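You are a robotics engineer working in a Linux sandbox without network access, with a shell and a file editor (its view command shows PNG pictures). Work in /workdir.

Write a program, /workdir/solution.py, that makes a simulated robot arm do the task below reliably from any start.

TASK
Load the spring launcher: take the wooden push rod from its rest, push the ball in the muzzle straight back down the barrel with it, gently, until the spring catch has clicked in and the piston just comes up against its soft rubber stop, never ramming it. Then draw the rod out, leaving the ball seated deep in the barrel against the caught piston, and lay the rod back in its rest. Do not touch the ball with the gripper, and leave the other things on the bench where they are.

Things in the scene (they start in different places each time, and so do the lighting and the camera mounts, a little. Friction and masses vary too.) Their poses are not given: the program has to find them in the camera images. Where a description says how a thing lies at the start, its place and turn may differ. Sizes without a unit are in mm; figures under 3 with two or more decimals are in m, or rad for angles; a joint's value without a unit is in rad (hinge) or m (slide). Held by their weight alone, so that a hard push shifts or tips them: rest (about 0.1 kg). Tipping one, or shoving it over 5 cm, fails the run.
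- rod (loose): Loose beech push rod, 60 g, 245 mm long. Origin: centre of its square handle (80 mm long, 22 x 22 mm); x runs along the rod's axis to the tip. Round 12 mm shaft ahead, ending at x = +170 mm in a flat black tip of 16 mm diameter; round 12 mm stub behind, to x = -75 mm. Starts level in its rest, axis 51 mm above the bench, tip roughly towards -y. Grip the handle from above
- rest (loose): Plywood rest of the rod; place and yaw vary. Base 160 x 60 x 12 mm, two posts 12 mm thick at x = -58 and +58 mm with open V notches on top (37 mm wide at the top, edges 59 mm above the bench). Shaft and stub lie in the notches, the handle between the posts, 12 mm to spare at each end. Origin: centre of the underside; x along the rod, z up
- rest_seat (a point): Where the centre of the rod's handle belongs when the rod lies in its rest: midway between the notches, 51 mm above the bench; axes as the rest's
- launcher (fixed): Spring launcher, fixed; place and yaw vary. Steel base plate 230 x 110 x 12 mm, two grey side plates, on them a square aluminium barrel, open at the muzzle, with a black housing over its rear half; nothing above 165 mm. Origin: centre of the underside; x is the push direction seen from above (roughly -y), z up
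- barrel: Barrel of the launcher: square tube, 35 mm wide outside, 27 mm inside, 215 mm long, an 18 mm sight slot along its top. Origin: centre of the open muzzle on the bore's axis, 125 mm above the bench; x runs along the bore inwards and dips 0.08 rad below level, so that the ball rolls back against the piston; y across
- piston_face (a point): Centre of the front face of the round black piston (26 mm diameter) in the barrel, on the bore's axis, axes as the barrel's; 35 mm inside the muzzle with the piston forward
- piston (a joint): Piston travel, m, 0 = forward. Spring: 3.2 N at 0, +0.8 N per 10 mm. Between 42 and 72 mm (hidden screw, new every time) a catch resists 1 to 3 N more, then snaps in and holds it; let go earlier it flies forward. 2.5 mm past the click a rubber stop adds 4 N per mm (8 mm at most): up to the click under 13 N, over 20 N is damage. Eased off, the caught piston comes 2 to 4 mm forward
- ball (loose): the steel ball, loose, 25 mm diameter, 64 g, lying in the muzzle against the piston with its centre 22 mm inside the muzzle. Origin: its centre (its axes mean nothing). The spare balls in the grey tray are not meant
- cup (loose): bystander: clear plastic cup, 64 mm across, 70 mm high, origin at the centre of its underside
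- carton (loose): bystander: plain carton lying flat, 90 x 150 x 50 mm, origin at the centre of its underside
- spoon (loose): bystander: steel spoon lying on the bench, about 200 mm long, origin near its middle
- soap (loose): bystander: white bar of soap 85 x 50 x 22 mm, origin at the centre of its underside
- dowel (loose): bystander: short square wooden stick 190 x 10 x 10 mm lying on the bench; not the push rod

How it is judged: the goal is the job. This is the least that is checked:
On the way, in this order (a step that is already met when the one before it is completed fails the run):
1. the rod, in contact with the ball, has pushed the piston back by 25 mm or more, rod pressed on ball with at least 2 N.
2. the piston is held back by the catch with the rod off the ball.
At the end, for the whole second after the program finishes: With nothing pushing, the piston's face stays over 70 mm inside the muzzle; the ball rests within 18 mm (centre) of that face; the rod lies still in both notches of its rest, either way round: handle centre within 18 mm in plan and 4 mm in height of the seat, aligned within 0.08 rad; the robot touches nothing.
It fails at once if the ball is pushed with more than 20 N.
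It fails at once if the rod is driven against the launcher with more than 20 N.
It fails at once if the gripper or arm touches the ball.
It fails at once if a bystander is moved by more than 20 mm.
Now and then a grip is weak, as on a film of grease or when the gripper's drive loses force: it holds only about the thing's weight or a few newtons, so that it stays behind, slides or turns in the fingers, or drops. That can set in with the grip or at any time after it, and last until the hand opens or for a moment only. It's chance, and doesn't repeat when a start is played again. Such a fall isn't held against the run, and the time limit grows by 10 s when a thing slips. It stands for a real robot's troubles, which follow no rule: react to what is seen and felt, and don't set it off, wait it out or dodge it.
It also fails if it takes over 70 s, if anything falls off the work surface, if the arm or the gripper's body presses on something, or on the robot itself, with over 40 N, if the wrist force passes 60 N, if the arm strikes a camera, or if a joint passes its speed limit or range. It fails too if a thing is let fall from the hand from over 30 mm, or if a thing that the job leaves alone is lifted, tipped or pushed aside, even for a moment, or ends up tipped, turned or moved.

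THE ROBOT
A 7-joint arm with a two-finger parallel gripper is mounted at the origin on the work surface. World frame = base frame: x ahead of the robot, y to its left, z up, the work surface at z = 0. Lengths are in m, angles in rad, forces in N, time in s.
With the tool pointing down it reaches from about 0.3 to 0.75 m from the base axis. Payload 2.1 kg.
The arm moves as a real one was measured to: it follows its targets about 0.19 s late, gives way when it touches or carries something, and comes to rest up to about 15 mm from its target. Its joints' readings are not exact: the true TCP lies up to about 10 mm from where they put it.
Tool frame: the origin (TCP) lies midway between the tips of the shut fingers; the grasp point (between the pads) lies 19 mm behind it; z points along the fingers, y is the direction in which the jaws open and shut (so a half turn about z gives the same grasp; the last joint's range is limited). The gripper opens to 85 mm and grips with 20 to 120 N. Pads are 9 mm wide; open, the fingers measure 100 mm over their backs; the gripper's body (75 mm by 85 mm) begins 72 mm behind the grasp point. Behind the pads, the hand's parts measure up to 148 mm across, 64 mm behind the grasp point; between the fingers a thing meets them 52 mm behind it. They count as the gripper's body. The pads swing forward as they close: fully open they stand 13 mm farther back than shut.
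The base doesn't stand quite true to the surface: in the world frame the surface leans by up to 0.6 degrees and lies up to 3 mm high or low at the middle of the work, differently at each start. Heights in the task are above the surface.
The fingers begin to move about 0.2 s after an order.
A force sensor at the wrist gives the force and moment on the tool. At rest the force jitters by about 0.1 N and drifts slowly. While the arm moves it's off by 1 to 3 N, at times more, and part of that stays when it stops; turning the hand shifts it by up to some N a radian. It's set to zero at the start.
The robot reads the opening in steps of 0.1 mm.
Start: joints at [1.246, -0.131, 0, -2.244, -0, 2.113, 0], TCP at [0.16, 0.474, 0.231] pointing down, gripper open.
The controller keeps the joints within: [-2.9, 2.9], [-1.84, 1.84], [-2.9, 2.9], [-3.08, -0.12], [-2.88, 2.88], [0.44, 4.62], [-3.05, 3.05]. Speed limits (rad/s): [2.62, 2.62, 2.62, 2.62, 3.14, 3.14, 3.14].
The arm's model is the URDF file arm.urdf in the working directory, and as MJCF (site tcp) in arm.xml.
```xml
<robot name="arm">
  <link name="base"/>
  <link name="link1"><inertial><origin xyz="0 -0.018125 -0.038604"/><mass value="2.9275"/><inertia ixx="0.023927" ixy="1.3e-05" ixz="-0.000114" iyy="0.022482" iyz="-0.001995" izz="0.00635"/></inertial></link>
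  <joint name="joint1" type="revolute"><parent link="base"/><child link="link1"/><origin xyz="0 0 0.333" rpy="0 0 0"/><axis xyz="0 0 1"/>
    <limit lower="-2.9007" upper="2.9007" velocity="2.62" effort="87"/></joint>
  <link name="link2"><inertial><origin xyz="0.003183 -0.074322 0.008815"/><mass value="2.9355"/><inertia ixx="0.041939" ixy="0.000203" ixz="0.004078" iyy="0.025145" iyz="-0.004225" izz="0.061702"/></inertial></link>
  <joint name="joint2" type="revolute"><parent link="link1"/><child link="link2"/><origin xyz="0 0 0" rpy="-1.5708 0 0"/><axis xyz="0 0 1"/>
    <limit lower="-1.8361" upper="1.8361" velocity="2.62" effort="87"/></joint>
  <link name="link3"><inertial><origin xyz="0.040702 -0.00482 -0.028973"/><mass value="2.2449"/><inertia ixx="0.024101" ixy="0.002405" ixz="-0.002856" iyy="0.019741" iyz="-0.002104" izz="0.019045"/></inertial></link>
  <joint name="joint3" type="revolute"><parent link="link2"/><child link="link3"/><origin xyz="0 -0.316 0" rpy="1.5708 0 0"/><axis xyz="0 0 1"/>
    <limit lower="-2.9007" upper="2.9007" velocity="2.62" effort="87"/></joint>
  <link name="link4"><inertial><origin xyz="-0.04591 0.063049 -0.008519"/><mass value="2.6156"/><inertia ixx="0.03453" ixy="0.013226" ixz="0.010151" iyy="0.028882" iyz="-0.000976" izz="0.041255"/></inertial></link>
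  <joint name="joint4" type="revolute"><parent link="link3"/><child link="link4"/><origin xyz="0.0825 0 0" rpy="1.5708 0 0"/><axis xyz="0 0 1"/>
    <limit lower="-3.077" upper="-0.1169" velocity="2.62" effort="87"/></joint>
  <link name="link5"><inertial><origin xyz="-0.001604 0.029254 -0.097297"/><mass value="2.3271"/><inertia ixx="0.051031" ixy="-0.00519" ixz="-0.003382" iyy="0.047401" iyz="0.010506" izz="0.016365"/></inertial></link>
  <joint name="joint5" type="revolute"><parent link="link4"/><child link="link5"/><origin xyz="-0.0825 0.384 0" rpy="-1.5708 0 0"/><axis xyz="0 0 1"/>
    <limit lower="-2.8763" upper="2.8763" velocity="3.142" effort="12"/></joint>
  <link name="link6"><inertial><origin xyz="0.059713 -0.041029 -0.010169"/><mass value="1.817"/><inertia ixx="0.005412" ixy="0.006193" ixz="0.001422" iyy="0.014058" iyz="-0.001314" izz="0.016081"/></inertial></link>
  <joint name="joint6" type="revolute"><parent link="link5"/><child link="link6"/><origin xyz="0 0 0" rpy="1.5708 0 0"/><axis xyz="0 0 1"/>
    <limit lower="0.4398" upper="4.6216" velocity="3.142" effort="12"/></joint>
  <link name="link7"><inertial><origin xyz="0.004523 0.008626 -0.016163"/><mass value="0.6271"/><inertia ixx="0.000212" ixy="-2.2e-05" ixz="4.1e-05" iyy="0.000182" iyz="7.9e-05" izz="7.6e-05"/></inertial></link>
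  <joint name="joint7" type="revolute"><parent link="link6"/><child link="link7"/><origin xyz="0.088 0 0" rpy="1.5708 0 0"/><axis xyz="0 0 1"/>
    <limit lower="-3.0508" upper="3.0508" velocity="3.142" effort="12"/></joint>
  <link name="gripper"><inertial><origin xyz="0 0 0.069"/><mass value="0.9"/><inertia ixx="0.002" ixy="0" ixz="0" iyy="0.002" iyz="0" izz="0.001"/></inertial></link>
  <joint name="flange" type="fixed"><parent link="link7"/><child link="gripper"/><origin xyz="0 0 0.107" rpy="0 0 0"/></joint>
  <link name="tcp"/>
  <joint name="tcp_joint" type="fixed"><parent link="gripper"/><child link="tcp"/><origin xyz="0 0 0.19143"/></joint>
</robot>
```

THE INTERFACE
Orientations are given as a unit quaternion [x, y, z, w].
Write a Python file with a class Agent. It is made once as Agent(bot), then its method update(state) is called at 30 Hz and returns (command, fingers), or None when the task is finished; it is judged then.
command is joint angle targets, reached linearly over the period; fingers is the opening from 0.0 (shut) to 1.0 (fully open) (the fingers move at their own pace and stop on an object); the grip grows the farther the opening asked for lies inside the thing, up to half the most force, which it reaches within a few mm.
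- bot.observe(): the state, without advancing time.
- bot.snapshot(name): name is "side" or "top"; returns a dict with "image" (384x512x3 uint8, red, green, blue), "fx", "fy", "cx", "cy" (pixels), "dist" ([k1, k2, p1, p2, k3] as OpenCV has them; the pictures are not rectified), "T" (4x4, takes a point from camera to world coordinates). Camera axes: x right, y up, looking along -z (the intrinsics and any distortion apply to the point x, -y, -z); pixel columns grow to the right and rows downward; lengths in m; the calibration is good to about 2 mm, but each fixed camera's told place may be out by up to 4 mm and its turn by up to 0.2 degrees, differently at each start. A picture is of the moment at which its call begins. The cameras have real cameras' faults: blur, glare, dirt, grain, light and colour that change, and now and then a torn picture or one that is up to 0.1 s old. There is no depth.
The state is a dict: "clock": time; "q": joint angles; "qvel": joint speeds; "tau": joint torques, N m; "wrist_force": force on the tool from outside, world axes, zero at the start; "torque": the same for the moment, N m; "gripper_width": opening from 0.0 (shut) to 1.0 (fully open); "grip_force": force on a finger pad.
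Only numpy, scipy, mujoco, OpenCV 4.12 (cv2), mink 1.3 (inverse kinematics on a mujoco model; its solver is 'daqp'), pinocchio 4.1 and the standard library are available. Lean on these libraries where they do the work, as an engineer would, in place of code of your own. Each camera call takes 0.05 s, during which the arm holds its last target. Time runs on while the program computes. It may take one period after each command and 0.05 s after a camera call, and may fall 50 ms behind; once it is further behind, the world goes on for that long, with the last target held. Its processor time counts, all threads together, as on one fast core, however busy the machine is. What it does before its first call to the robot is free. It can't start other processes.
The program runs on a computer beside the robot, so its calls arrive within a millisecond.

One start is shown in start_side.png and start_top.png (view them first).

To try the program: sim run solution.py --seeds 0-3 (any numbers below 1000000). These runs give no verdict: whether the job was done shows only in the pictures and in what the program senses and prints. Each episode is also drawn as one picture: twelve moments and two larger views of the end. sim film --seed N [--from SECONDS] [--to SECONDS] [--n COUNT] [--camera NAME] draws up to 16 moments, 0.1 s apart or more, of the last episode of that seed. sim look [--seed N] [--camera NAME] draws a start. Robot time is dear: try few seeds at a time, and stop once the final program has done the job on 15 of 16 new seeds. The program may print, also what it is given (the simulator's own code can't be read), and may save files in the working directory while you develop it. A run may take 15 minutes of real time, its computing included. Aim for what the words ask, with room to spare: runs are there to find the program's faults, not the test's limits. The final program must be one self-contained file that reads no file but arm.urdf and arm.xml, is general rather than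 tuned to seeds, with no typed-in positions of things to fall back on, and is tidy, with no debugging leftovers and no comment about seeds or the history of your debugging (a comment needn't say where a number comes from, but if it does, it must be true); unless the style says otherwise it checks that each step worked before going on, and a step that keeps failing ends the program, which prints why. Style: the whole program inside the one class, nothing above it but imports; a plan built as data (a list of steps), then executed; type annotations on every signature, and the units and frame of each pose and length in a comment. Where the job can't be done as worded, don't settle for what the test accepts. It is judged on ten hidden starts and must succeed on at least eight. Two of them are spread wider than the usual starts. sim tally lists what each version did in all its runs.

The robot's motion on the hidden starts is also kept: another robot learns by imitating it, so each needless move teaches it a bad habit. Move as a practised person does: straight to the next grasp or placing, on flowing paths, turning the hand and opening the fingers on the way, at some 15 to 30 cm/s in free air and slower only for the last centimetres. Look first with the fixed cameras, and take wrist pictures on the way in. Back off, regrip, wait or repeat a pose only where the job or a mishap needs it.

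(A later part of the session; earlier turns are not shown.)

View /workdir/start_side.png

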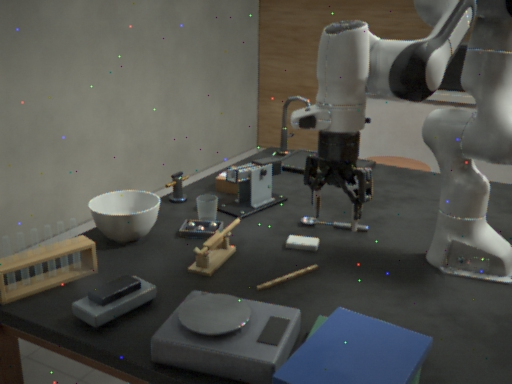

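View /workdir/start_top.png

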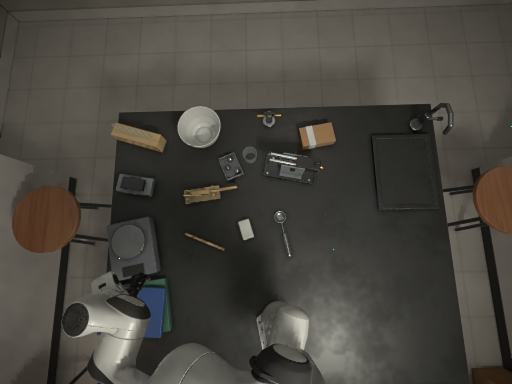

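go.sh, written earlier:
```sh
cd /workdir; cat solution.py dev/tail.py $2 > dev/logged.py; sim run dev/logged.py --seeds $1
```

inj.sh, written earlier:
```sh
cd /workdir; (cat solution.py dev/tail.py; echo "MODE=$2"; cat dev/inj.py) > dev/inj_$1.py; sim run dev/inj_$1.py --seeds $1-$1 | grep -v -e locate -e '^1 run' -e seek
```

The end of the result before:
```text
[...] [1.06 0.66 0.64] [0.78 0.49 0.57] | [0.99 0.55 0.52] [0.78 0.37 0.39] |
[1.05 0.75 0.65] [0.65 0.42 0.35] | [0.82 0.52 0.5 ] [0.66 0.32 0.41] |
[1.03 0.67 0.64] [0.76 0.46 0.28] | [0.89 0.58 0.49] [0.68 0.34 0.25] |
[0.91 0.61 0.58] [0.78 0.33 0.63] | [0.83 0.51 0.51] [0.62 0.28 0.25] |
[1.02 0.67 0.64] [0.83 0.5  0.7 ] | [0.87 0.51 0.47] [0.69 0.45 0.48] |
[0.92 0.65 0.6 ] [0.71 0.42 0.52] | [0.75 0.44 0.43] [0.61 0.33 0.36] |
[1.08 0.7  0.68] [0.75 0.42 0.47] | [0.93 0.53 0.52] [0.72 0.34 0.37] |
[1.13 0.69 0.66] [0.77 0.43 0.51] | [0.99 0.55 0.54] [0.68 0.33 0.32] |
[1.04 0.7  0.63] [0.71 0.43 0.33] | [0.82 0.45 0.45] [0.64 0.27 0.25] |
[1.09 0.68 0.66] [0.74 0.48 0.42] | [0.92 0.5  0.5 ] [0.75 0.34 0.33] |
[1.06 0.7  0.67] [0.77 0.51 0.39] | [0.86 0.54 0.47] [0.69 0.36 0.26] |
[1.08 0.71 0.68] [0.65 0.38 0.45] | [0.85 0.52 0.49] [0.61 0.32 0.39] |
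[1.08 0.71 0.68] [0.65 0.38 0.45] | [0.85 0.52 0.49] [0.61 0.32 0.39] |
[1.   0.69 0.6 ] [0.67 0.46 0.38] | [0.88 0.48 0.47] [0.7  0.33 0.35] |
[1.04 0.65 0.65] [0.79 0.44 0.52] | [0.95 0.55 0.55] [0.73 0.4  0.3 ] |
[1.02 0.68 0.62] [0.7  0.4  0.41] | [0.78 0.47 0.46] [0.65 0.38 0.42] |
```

```bash
cd /workdir && cat -n solution.py | sed -n 1,480p
```

```bash
cd /workdir && cat -n solution.py | sed -n 480,1000p
```

```bash
cd /workdir && ls . dev dev/runs; cat dev/e1.py dev/t6.py dev/tail.py dev/go.sh dev/inj.sh
```

```text
     1	import itertools
     2	import operator
     3	from collections import Counter, deque
     4	from types import SimpleNamespace
     5	from typing import Any, Callable, Generator, Optional, Sequence
     6	
     7	import cv2
     8	import mink
     9	import mujoco
    10	import numpy as np
    11	from scipy.spatial.transform import Rotation
    12	
    13	
    14	class Agent:
    15	    """Loads the spring launcher with the push rod and lays the rod back in its rest.
    16	
    17	    Units are m, rad, N and s unless a comment says mm or px. "World" is the base frame as the top
    18	    camera sees it. A pose is a 4x4 matrix, in the world unless it is named a_in_b; a vector is the
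    19	    same as [x, y, z, yaw, pitch, roll]. The hand frame lies at the grasp point, with x towards the
    20	    held rod's tip, y across the jaws and z up the fingers. The things' frames are the task's.
    21	    """
    22	
    23	    Task = Generator[None, None, Any]  # yields once per control period; a step returns a fault or None
    24	    Shape = list[tuple[np.ndarray, np.ndarray]]  # convex patches (corners in m, outward normal), far ones first
    25	    View = SimpleNamespace  # a picture, its calibration and the hand's pose when it was taken
    26	
    27	    # The arm's drive: springs and dampers on the joints and on the flange, working against dry friction.
    28	    TICK = 1 / 30  # s, control period
    29	    LEAD = 0.1  # s from a command to its effect
    30	    JOINT_STIFFNESS = np.array([40.0, 30, 50, 25, 35, 25, 10])  # N m/rad
    31	    JOINT_DAMPING = np.array([6, 7.5, 7, 6, 3.7, 2.5, 1.3])  # N m s/rad
    32	    FLANGE_STIFFNESS = np.repeat([400.0, 15.0], 3)  # N/m, N m/rad
    33	    FLANGE_DAMPING = np.repeat([34.0, 1.9], 3)  # N s/m, N m s/rad
    34	    JOINT_FRICTION = np.array([0.72, 1.0, 0.7, 0.83, 0.87, 0.6, 0.39])  # N m
    35	    JOINT_BIAS = np.array([0, -0.97, 0, 0.54, 0.04, 0.04, 0])  # N m of weight that the drive leaves uncarried
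    36	    EASY_STRETCH, FAR_STRETCH, FULL_STRETCH = 0.73, 0.775, 0.81  # m from the shoulder to the wrist
    37	
    38	    STROKE = 0.085  # m between the fully open fingers
    39	    OPEN = 0.058  # m between the fingers around the handle
    40	    FIRM = 35.0  # N on a pad; less is a weak grip
    41	    GRIP_X = 0.012  # m along the rod from the handle's centre to the grasp point
    42	    LEAN = 0.2  # rad that the hand leans back from the tip, which leaves the shaft in the cameras' sight
    43	    FINGER_REACH = 0.03  # m, height of the grasp point below which the fingertips may meet the bench
    44	    CARRY_HEIGHT = 0.135  # m, of the grasp point: the fingers and the rod clear the loose things
    45	    TIP = np.array([0.170, 0, 0, 1])  # m, rod frame
    46	    BALL_DEPTH = 0.0095  # m from the muzzle to the front of the ball, barrel x
    47	    STANDOFF = 0.02  # m from the tip to the muzzle while lining up, barrel x
    48	    PRELOAD, SPRING_RATE = 3.2, 80.0  # N, N/m
    49	    STOP_FORCE = 3.8  # N above the spring's force: more than the catch gives, 1 mm into the rubber stop
    50	    MOST_FORCE = 15.5  # N at which a push ends in any case
    51	    NUDGES = ((0, 0), (0, 0.003), (0, -0.005), (0.004, 0.006), (-0.004, 0))  # m, barrel y and z, after hits on the rim
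    52	    TRIES = 5  # the same fault this often ends the program
    53	
    54	    # Outlines seen from above: (height in m, bright rectangles as x0, x1, y0, y1 in mm in the thing's frame).
    55	    REST_OUTLINE = ((0.012, ((-80, 80, -30, 30),)), (0.051, ((85, 160, -6, 6),)))
    56	    ROD_OUTLINE = ((0.0, ((-75, -40, -6, 6), (-40, 40, -11, 11), (40, 160, -6, 6))),)
    57	    LAUNCHER_OUTLINE = (
    58	        (0.138, ((-89, 17, 9, 17.5), (-89, 17, -17.5, -9), (-40, 60, 24, 27), (-40, 60, -27, -24))),
    59	        (0.015, ((-101, -89, -46, -34), (89, 101, -46, -34), (-40, 60, -43, -30))))
    60	    START_YAWS = -np.pi / 2 + np.arange(-0.77, 0.8, 0.07)  # rad, world: roughly towards -y
    61	    ON_BENCH = (0.02, 0.02, 0, 0.2, 0, 0)  # spread of a vector that may only slide and turn on the bench
    62	    FINE = 4  # drawn dots per pixel
    63	
    64	    def __init__(self, bot: Any) -> None:
    65	        cv2.setNumThreads(1)
    66	        self.bot = bot
    67	        self.model = mujoco.MjModel.from_xml_path("arm.xml")
    68	        self.model.joint("joint4").range[1] = -0.6  # rad; keeps the elbow from straightening
    69	        self.data = mujoco.MjData(self.model)
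    70	        self.ik = mink.Configuration(self.model)
    71	        self.reach_task = mink.FrameTask("tcp", "site", 1.0, 1.0)
    72	        self.elbow_task = mink.PostureTask(self.model, [0, 0, 0.05, 0, 0, 0, 0])
    73	        self.elbow_task.set_target(np.zeros(7))
    74	
    75	        self.barrel_in_launcher = self.pose([-0.0973, 0, 0.125, 0, 0.08, 0])
    76	        self.seat_in_rest = self.pose([0, 0, 0.051, 0, 0, 0])
    77	        self.tool_in_hand = self.pose([0, 0, -0.019, 0, np.pi, 0])
    78	        self.rod_in_hand = np.eye(4)
    79	        self.rod_shape, self.rest_shape = self.build_rod(), self.build_rest()
    80	        self.launcher_shape = self.build_launcher()
    81	        self.rod = self.rest = self.launcher = self.barrel = None  # poses, once seen
    82	        self.hand_shift = np.zeros(3)  # m, world: from where the joints put the hand to where it is seen
    83	        self.side_shift = np.zeros(2)  # px that bring the side camera into agreement with the top one
    84	
    85	        self.strokes = []  # moves under way: (start in s, duration in s, change of the hand's vector)
    86	        self.trail = deque(maxlen=12)  # (time, wanted joint angles)
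    87	        self.forces = deque(maxlen=10)  # latest wrist forces, N, world
    88	        self.integral = np.zeros(7)  # N m
    89	        self.load = np.zeros(3)  # N, world: what the rod's tip is expected to press with
    90	        self.fingers = self.OPEN
    91	        self.holding = self.maybe_caught = self.loaded = False
    92	        self.doubt = self.slip_seen = False  # the rod may have moved in the fingers; it was seen to have
    93	        self.backdrops = [None, None]  # side pictures without the rod before the muzzle
    94	        self.faults = Counter()
    95	        self.chore = iter(())  # picture work done alongside the motion
    96	        self.program = self.execute()
    97	
    98	    def update(self, state: dict) -> Optional[tuple[np.ndarray, float]]:
    99	        self.state, self.now = state, state["clock"]
   100	        self.hand = self.hand_at(state["q"])
   101	        self.width = state["gripper_width"] * self.STROKE
   102	        self.forces.append(state["wrist_force"])
   103	        if not self.trail:
   104	            self.home = self.goal = self.vector(self.hand)
   105	            self.ik.update(state["q"])
   106	            self.trail.append((self.now, self.ik.q))
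   107	        next(self.chore, None)
   108	        if next(self.program, "finished") == "finished":
   109	            return None
   110	        return self.servo(), self.fingers / self.STROKE
   111	
   112	    # ------------------------------------------------------------------ the plan
   113	
   114	    def plan(self, fault: Optional[str]) -> list[Callable[[], Task]]:
   115	        """The steps that finish the job from the start, or from the given fault."""
   116	        take = [self.reach, self.grasp]
   117	        load = [] if self.loaded else [self.carry, self.line_up, self.push, self.ease_off]
   118	        put_back = [self.bring_back, self.set_down, self.release, self.confirm]
   119	        regrip = [] if self.loaded else [self.bring_back, self.set_down, self.release, self.find_rod, *take]
   120	        return {
   121	            None: [self.survey, *take, *load, *put_back],
   122	            "scene not recognised": [self.stand_clear, self.survey, *take, *load, *put_back],
   123	            "rod not in the fingers": [self.release, self.find_rod, *take, *load, *put_back],
   124	            "rod not seated": [self.find_rod, *take, *put_back],
   125	            "rod not found": [self.find_rod, *take, *load, *put_back],
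   126	            "way to the rod blocked": [self.rise, self.find_rod, *take, *load, *put_back],
   127	            "rod slid under the push": [self.back_out, self.inspect_grip, *regrip, *load, *put_back],
   128	            "rod held askew": [self.level_rod, *regrip, *load, *put_back],
   129	            "rod met the rest early": [self.rise, self.inspect_grip, *regrip, *load, *put_back],
   130	            "tip hit the rim": [self.back_out, *load[1:], *put_back],
   131	            "tip keeps hitting the rim": [self.back_out, *regrip, *load, *put_back],
   132	            "catch did not hold": [*load[2:], *put_back],
   133	        }[fault]
   134	
   135	    def execute(self) -> Task:
   136	        steps = self.plan(None)
   137	        while steps:
   138	            step = steps.pop(0)
   139	            fault = yield from self.watch_grip(step())
   140	            if fault:
   141	                self.brake(0.25)
   142	                self.doubt = True
   143	                self.faults[fault] += 1
   144	                print(f"{self.now:.1f} s, {step.__name__}: {fault}")
   145	                if self.faults[fault] >= self.TRIES:
   146	                    print(f"Giving up: {fault}, {self.TRIES} times.")
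   147	                    return
   148	                steps = self.plan(fault)
   149	        print(f"{self.now:.1f} s: the launcher is loaded and the rod is back in its rest.")
   150	
   151	    def watch_grip(self, task: Task) -> Task:
   152	        """Runs a step, and breaks it off if the fingers close on nothing."""
   153	        while not (self.holding and self.width < 0.007):
   154	            self.doubt |= self.holding and self.state["grip_force"] < self.FIRM
   155	            try:
   156	                next(task)
   157	            except StopIteration as end:
   158	                return end.value
   159	            yield
   160	        self.holding = False
   161	        return "rod not in the fingers"
   162	
   163	    # ------------------------------------------------------------------ the job's steps
   164	
   165	    def survey(self) -> Task:
   166	        """Finds the rod in its rest; the launcher is worked out while the arm sets off."""
   167	        self.first_view = top = self.look("top", 3)
   168	        shape = self.rest_shape + self.moved(self.rod_shape, self.seat_in_rest)
   169	        self.rest = self.finish(self.locate(top, self.orange(top), self.REST_OUTLINE, shape))
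   170	        if self.rest is not None:
   171	            seat = self.rest @ self.seat_in_rest
   172	            self.rod = seat @ self.pose([np.clip(self.rod_slide(top, seat), -0.01, 0.01), 0, 0, 0, 0, 0])
   173	            self.backdrops[0] = self.look("side", 2).image
   174	            self.chore = self.find_launcher(top)
   175	        yield
   176	        return "scene not recognised" if self.rest is None else None
   177	
   178	    def find_launcher(self, top: View) -> Task:
   179	        self.launcher = yield from self.locate(top, top.image.mean(2), self.LAUNCHER_OUTLINE, self.launcher_shape)
   180	        if self.launcher is not None:
   181	            self.barrel = self.launcher @ self.barrel_in_launcher
   182	
   183	    def reach(self) -> Task:
   184	        """Brings the open fingers down around the handle, checking the wrist's true place on the way."""
   185	        hand = self.vector(self.rod @ self.pose([self.GRIP_X, 0, 0, 0, -self.LEAN, 0]))
   186	        hand[4] = np.clip(hand[4], -0.5, 0.2)
   187	        on_bench = hand[2] < self.FINGER_REACH
   188	        hand[2] = max(hand[2], self.FINGER_REACH)
   189	        self.fingers = 0.8 * self.OPEN if on_bench else self.OPEN
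   190	        self.travel(self.within_reach(hand), np.zeros(3), np.array([0, 0, -0.09]))
   191	        yield from self.arrive(0.6)
   192	        self.calibrate_hand(self.look("top", 1))
   193	        if on_bench:
   194	            yield from self.arrive(0.4)
   195	            self.glide(np.array([0, 0, -0.022, 0, 0, 0]), 1.8)
   196	            yield from self.feel_down(3.0, 0)
   197	            self.glide(np.array([0, 0, self.hand[2, 3] + 0.005 - self.goal[2], 0, 0, 0]), 0.4)
   198	            yield from self.arrive(0.2)
   199	        elif (yield from self.feel_down(8.0, 0.3)):
   200	            return "way to the rod blocked"
   201	        return "scene not recognised" if self.barrel is None else None
   202	
   203	    def grasp(self) -> Task:
   204	        self.fingers = 0.0
   205	        deadline = self.now + 1.0
   206	        yield from self.wait(0.25)
   207	        self.backdrops[1] = self.look("side", 2).image
   208	        while self.now < deadline and (self.width > 0.033 or self.state["grip_force"] < self.FIRM):
   209	            yield
   210	        if not 0.009 < self.width < 0.033:
   211	            return "rod not in the fingers"
   212	        self.rod_in_hand = self.centred(np.linalg.inv(self.hand) @ self.rod)
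   213	        if self.rod[2, 3] < 0.012:  # m; the fingertips have just touched the bench that the rod lies on
   214	            self.rod_in_hand[2, 3] = -0.011
   215	        self.holding, self.slip_seen = True, False
   216	        self.doubt = np.linalg.norm(self.rod[:3, 3] - (self.rest @ self.seat_in_rest)[:3, 3]) > 0.015
   217	
   218	    def carry(self) -> Task:
   219	        """Lifts the rod and brings its tip before the muzzle, along the bore."""
   220	        self.travel(self.before_muzzle(), self.way_out(), 0.025 * self.barrel[:3, 0])
   221	        yield from self.arrive(0.25)
   222	
   223	    def line_up(self) -> Task:
   224	        """Measures the rod against the barrel and steers its tip onto the bore's axis."""
   225	        seen = yield from self.measure_grip()
   226	        along, _, _, _, pitch, _ = self.vector(self.rod_in_hand)
   227	        print('grip', self.vector(self.rod_in_hand).round(4))
   228	        weak = self.state["grip_force"] < self.FIRM
   229	        if not seen or weak or abs(along) > 0.03 or abs(pitch - self.LEAN) > 0.22 or self.width < 0.016:
   230	            return "rod held askew"
   231	        self.zero, self.touch = np.mean(self.forces, 0), None
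   232	        step = self.before_muzzle() - self.goal
   233	        self.glide(step, 0.55 + 15 * np.linalg.norm(step[:3]))
   234	        yield from self.arrive(0.7)
   235	
   236	    def push(self) -> Task:
   237	        """Presses the ball in until the force rises clear above the spring's: the rubber stop."""
   238	        axis = self.barrel[:3, 0]
   239	        enough = self.STOP_FORCE + self.faults["catch did not hold"]
   240	        latest_touch = self.BALL_DEPTH + (0.08 if self.maybe_caught else 0.012)
   241	        surplus, drag = deque(maxlen=8), []  # N above the spring's force: lately, and early in the travel
   242	        while True:
   243	            force, depth = self.felt(), self.depth()
   244	            pressing, travel = -force @ axis, 0.0
   245	            if self.touch is None and pressing > 1.8:
   246	                self.touch = depth
   247	                print('touch', self.touch)
   248	            if self.touch is not None:
   249	                travel = depth - min(self.touch, self.BALL_DEPTH + 0.012)
   250	                spring = self.PRELOAD + self.SPRING_RATE * travel
   251	                self.load = axis * np.clip(pressing + 1.5, 0, spring)
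   252	                self.maybe_caught |= travel > 0.04 and pressing > spring
   253	                surplus.append(pressing - spring)
   254	                if 0.004 < travel < 0.02:
   255	                    drag.append(surplus[-1])
   256	                usual = np.clip(np.median(drag), -0.5, 1.5) if drag else 0.0
   257	                if surplus[-1] - usual > enough or pressing > self.MOST_FORCE:
   258	                    print('stop', travel, pressing, usual)
   259	                    if travel > 0.03:
   260	                        return None
   261	                    return "tip keeps hitting the rim" if self.slip_seen else "tip hit the rim"
   262	                if travel > 0.085 or (depth > self.touch + 0.007 and np.mean(surplus) - max(usual, 0) < -1.4):
   263	                    return "rod slid under the push"
   264	            if self.width < 0.016 or (self.touch is None and depth > latest_touch):
   265	                return "rod slid under the push"
   266	            across = force + pressing * axis
   267	            give = 0.003 * across * max(0.0, 1 - 1.5 / (np.linalg.norm(across) + 1e-9))  # m/s away from a wall
   268	            lag = (self.reference(self.now)[:3] - self.hand[:3, 3]) @ axis
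   269	            speed = (0.032 if depth < 0 else 0.022) * np.clip(1.2 - lag / 0.003, 0.4, 1)  # m/s
   270	            self.glide(np.r_[(speed * axis + give) * self.TICK, 0, 0, 0], 0.2)
   271	            yield
   272	
   273	    def ease_off(self) -> Task:
   274	        """Backs off the piston; if the catch holds, the spring does not follow."""
   275	        axis, deepest = self.barrel[:3, 0], self.depth()
   276	        self.brake(0)
   277	        self.glide(np.r_[-axis * 0.005, 0, 0, 0], 0.3)
   278	        self.glide(np.r_[-axis * 0.03, 0, 0, 0], 1.3)
   279	        while self.depth() > deepest - 0.012 and self.strokes:
   280	            self.load = 0.9 * self.load
   281	            yield
   282	        self.load = np.zeros(3)
   283	        print('eased', -self.felt() @ axis)
   284	        self.loaded = -self.felt() @ axis < 3.5
   285	        return None if self.loaded else "catch did not hold"
   286	
   287	    def bring_back(self) -> Task:
   288	        """Draws the rod out of the barrel, if it is in, and carries it over the notches."""
   289	        leave = self.way_out()
   290	        self.rod_in_hand = self.centred(self.rod_in_hand)
   291	        held_at = np.linalg.inv(self.rod_in_hand)[0, 3]  # m, rod x; the fingers must pass the post at 0.058
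   292	        aside = np.clip(0.038 - held_at, -0.009, 0) if held_at < 0.058 else np.clip(0.078 - held_at, 0, 0.009)
   293	        target = self.hand_for(self.rest @ self.seat_in_rest @ self.pose([aside, 0, 0.004, 0, 0, 0]))
   294	        self.travel(target, leave, np.array([0, 0, min(target[2] - self.goal[2] - leave[2], -0.07)]))
   295	        yield from self.arrive(0.6)
   296	
   297	    def set_down(self) -> Task:
   298	        """Lowers the rod until the notches are felt to carry it; on a second try, hard enough to swing it level."""
   299	        force, tolerance = (7.0, 0.025) if self.faults["rod met the rest early"] else (2.5, 0.013)  # N, m
   300	        seat_height = self.goal[2] - 0.004
   301	        self.glide(np.array([0, 0, -0.009, 0, 0, 0]), 1.2)
   302	        touched = yield from self.feel_down(force, 0.2)
   303	        print('down', touched, self.hand[2, 3] - seat_height)
   304	        return "rod met the rest early" if self.hand[2, 3] - seat_height > tolerance else None
   305	
   306	    def release(self) -> Task:
   307	        self.holding, self.fingers, self.load = False, self.OPEN, np.zeros(3)
   308	        deadline = self.now + 1.2
   309	        while self.width < 0.03 and self.now < deadline:
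   310	            yield
   311	        yield from self.rise()
   312	
   313	    def rise(self) -> Task:
   314	        """Straight up to carrying height, or a little if the hand is there already."""
   315	        lift = max(self.CARRY_HEIGHT - self.goal[2], 0.04)
   316	        self.glide(np.array([0, 0, lift, 0, 0, 0]), 0.55 + lift / 0.25)
   317	        yield from self.arrive(0.1)
   318	
   319	    def confirm(self) -> Task:
   320	        seated = self.rod_in_seat()
   321	        yield
   322	        return None if seated is not None else "rod not seated"
   323	
   324	    # ------------------------------------------------------------------ steps after a mishap
   325	
   326	    def back_out(self) -> Task:
   327	        """Draws the rod back to the muzzle, slowly enough for the ball to stay on the piston."""
   328	        distance = max(self.depth() + self.STANDOFF, 0)
   329	        self.glide(np.r_[-self.barrel[:3, 0] * distance, 0, 0, 0], 0.7 + distance / 0.05)
   330	        while self.strokes:
   331	            self.load = 0.95 * self.load
   332	            yield
   333	        self.load = np.zeros(3)
   334	
   335	    def inspect_grip(self) -> Task:
   336	        yield from self.measure_grip()
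   337	        yield from self.level_rod()
   338	
   339	    def level_rod(self) -> Task:
   340	        """If the rod has swung in the fingers, lifts its tip clear of the bench and turns the hand to level it."""
   341	        rod = self.pose(self.goal) @ self.rod_in_hand
   342	        if abs(self.vector(rod)[4]) > 0.2:
   343	            level = self.goal + [0, 0, max(0.11 - (rod @ self.TIP)[2], 0), 0, -self.vector(rod)[4], 0]
   344	            step = self.within_reach(level) - self.goal
   345	            self.glide(step, 0.9 + abs(step[4]))
   346	            yield from self.arrive(0.4)
   347	
   348	    def stand_clear(self) -> Task:
   349	        """Takes the hand out of both cameras' way, to above where it started."""
   350	        step = self.home + [0, 0, 0.12, 0, 0, 0] - self.goal
   351	        if np.linalg.norm(step[:3]) > 0.01:
   352	            self.travel(self.goal + step, np.array([0, 0, step[2]]), np.zeros(3))
   353	        yield from self.arrive(0.1)
   354	
   355	    def find_rod(self) -> Task:
   356	        """Looks for the loose rod in its seat first, then anywhere on the bench."""
   357	        self.rod = self.rod_in_seat() if np.linalg.norm(self.goal[:2] - self.rest[:2, 3]) < 0.1 else None
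   358	        if self.rod is None:
   359	            yield from self.stand_clear()
   360	            top, side = self.look("top", 3), self.look("side", 2)
   361	            self.calibrate_side(side)
   362	            for guess in self.finish(self.search(top, self.orange(top), self.REST_OUTLINE[:1], self.START_YAWS)):
   363	                if np.linalg.norm(guess[:2, 3] - self.rest[:2, 3]) < 0.05:  # m; the rod may have knocked the rest
   364	                    self.rest, _ = self.finish(self.fit([top], self.rest_shape, guess, self.ON_BENCH, 5))
   365	                    break
   366	            self.rod = self.rod_in_seat()
   367	            if self.rod is None:
   368	                self.rod = self.rod_on_bench(top, side)
   369	        yield
   370	        return "rod not found" if self.rod is None else None
   371	
   372	    # ------------------------------------------------------------------ checks by camera
   373	
   374	    def measure_grip(self) -> Task:
   375	        """Measures how the rod lies in the fingers; returns whether it was seen.
   376	
   377	        While the grip holds, the arm knows the rod's height and tilt better than the side camera does, so the
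   378	        side pictures are used for these only when they show that the rod has slipped.
   379	        """
   380	        top, side = self.look("top", 2), self.look("side", 2)
   381	        self.calibrate_side(side)
   382	        yield
   383	        views = [top, side, self.without_backdrop(side)]
   384	        expected = top.hand @ self.rod_in_hand
   385	        firm, loose = (0, 0.005, 0, 0.003, 0, 0), (0, 0.005, 0.002, 0.003, 0.08, 0)
   386	        rod, score = self.seek_rod(views, expected, firm)
   387	        sightings = [self.seek_rod(views, expected, loose)]
   388	        if score < 1.2:
   389	            sightings += [self.seek_rod(views, expected @ self.pose([0, 0, 0, 0, swing, 0]),
   390	                                        (0, 0.005, 0.006, 0.003, 0.2, 0)) for swing in (0, 0.5, 1, -0.5)]
   391	        slipped, slipped_score = max(sightings, key=operator.itemgetter(1))
   392	        yield
   393	        print('scores', score, slipped_score, self.doubt)
   394	        if max(score, slipped_score) < 0.7:
   395	            return False
   396	        if slipped_score > score + (0.14 if self.doubt else 0.27):
   397	            self.slip_seen = True
   398	            rod, _ = self.finish(self.fit(views, self.rod_shape, slipped, (0.001, 0.003, 0.002, 0.003, 0.02, 0), 4))
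   399	        else:
   400	            rod, _ = self.finish(self.fit([top], self.rod_shape, rod, (0.001, 0.003, 0, 0.003, 0, 0), 3))
   401	        self.rod_in_hand = np.linalg.inv(top.hand) @ rod
   402	        return True
   403	
   404	    def rod_in_seat(self) -> Optional[np.ndarray]:
   405	        """The rod's pose if the cameras show it level in the notches, its handle between the posts."""
   406	        seat, views = self.rest @ self.seat_in_rest, [self.look("top", 2), self.look("side", 2)]
   407	        rod, score = self.seek_rod(views, seat, (0, 0.004, 0.0015, 0.015, 0, 0))
   408	        _, askew_score = self.seek_rod(views, seat, (0, 0.007, 0.008, 0.05, 0.12, 0))
   409	        miss = self.vector(np.linalg.inv(seat) @ rod)
   410	        print('seat', miss.round(4), score, askew_score)
   411	        if score < max(0.5, askew_score - 0.25) or (np.abs(miss[:2]) > (0.015, 0.012)).any():
   412	            return None
   413	        return seat @ self.pose(miss * (1, 1, 0, 1, 0, 0))
   414	
   415	    def rod_on_bench(self, top: View, side: View) -> Optional[np.ndarray]:
   416	        """The pose of a fallen rod, flat or leaning on something, found where there was no wood at the start."""
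   417	        before, after = self.orange(self.first_view), self.orange(top)
   418	        new_wood = np.maximum(after - before * np.median(after) / np.median(before), 0)
   419	        places = self.finish(self.search(top, new_wood, self.ROD_OUTLINE, np.arange(-np.pi, np.pi, 0.09)))
   420	        guesses = [self.rest @ self.seat_in_rest]
   421	        for place, height in itertools.product(places, (0.011, 0.04, 0.08, 0.12)):  # m
   422	            guess = place.copy()
   423	            guess[:3, 3] += (top.T[:3, 3] - place[:3, 3]) * height / top.T[2, 3]
   424	            guesses.append(guess)
   425	        views = [top, side, self.without_backdrop(side)]
   426	        sightings = [self.seek_rod(views, guess, (0.006, 0.006, guess[2, 3] / 5, 0.05, 3 * guess[2, 3], 0))
   427	                     for guess in guesses]
   428	        rod, score = max(sightings, key=operator.itemgetter(1))
   429	        spread = (0.006, 0.004, 0.003, 0.03, 0.03, 0)
   430	        x, y, z, yaw, pitch, _ = self.vector(self.finish(self.fit(views, self.rod_shape, rod, spread, 5))[0])
   431	        print('found', np.round([x, y, z, yaw, pitch], 3), score)
   432	        if z < 0.02 and abs(pitch) < 0.09:
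   433	            z, pitch = 0.011, 0.0
   434	        return self.pose([x, y, z, yaw, pitch, 0]) if score > 0.8 else None
   435	
   436	    # ------------------------------------------------------------------ geometry and touch
   437	
   438	    @staticmethod
   439	    def pose(vector: Sequence[float]) -> np.ndarray:
   440	        matrix = np.eye(4)
   441	        matrix[:3, :3], matrix[:3, 3] = Rotation.from_euler("ZYX", vector[3:]).as_matrix(), vector[:3]
   442	        return matrix
   443	
   444	    @staticmethod
   445	    def vector(pose: np.ndarray) -> np.ndarray:
   446	        return np.r_[pose[:3, 3], Rotation.from_matrix(pose[:3, :3]).as_euler("ZYX")]
   447	
   448	    @staticmethod
   449	    def placed(points: np.ndarray, pose: np.ndarray) -> np.ndarray:
   450	        return points @ pose[:3, :3].T + pose[:3, 3]
   451	
   452	    def link(self, name: str) -> np.ndarray:
   453	        """Pose of one of the arm's links at the joint angles last given to hand_at."""
   454	        pose, body = np.eye(4), self.data.body(name)
   455	        pose[:3, :3], pose[:3, 3] = body.xmat.reshape(3, 3), body.xpos + self.hand_shift
   456	        return pose
   457	
   458	    def hand_at(self, q: np.ndarray) -> np.ndarray:
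   459	        self.data.qpos[:] = q
   460	        mujoco.mj_kinematics(self.model, self.data)
   461	        tool = self.link("gripper")
   462	        tool[:3, 3] = self.data.site("tcp").xpos + self.hand_shift
   463	        return tool @ np.linalg.inv(self.tool_in_hand)
   464	
   465	    def hand_for(self, rod: np.ndarray) -> np.ndarray:
   466	        """The hand's vector that puts the held rod at the given pose."""
   467	        return self.within_reach(self.vector(rod @ np.linalg.inv(self.rod_in_hand)))
   468	
   469	    def stretch(self, hand: np.ndarray) -> float:
   470	        """Distance (m) from the shoulder to the wrist's bend on the last joint's axis, for a vector of the hand."""
   471	        return np.linalg.norm(self.placed(np.array([0, 0, 0.279]), self.pose(hand)) - self.model.body("link1").pos)
   472	
   473	    def within_reach(self, hand: np.ndarray) -> np.ndarray:
   474	        """The hand's vector with its yaw inside the last joint's range, leaning no farther than the arm reaches."""
   475	        bearing = np.arctan2(hand[1], hand[0])
   476	        yaw = bearing - np.clip((bearing - hand[3]) % (2 * np.pi), 0.35, 2 * np.pi - 0.35)
   477	        for pitch in np.linspace(np.clip(hand[4], -0.8, 0.5), 0, 17):
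   478	            choice = np.r_[hand[:3], yaw, pitch, hand[5]]
   479	            if self.stretch(choice) < self.FAR_STRETCH:
   480	                break
```

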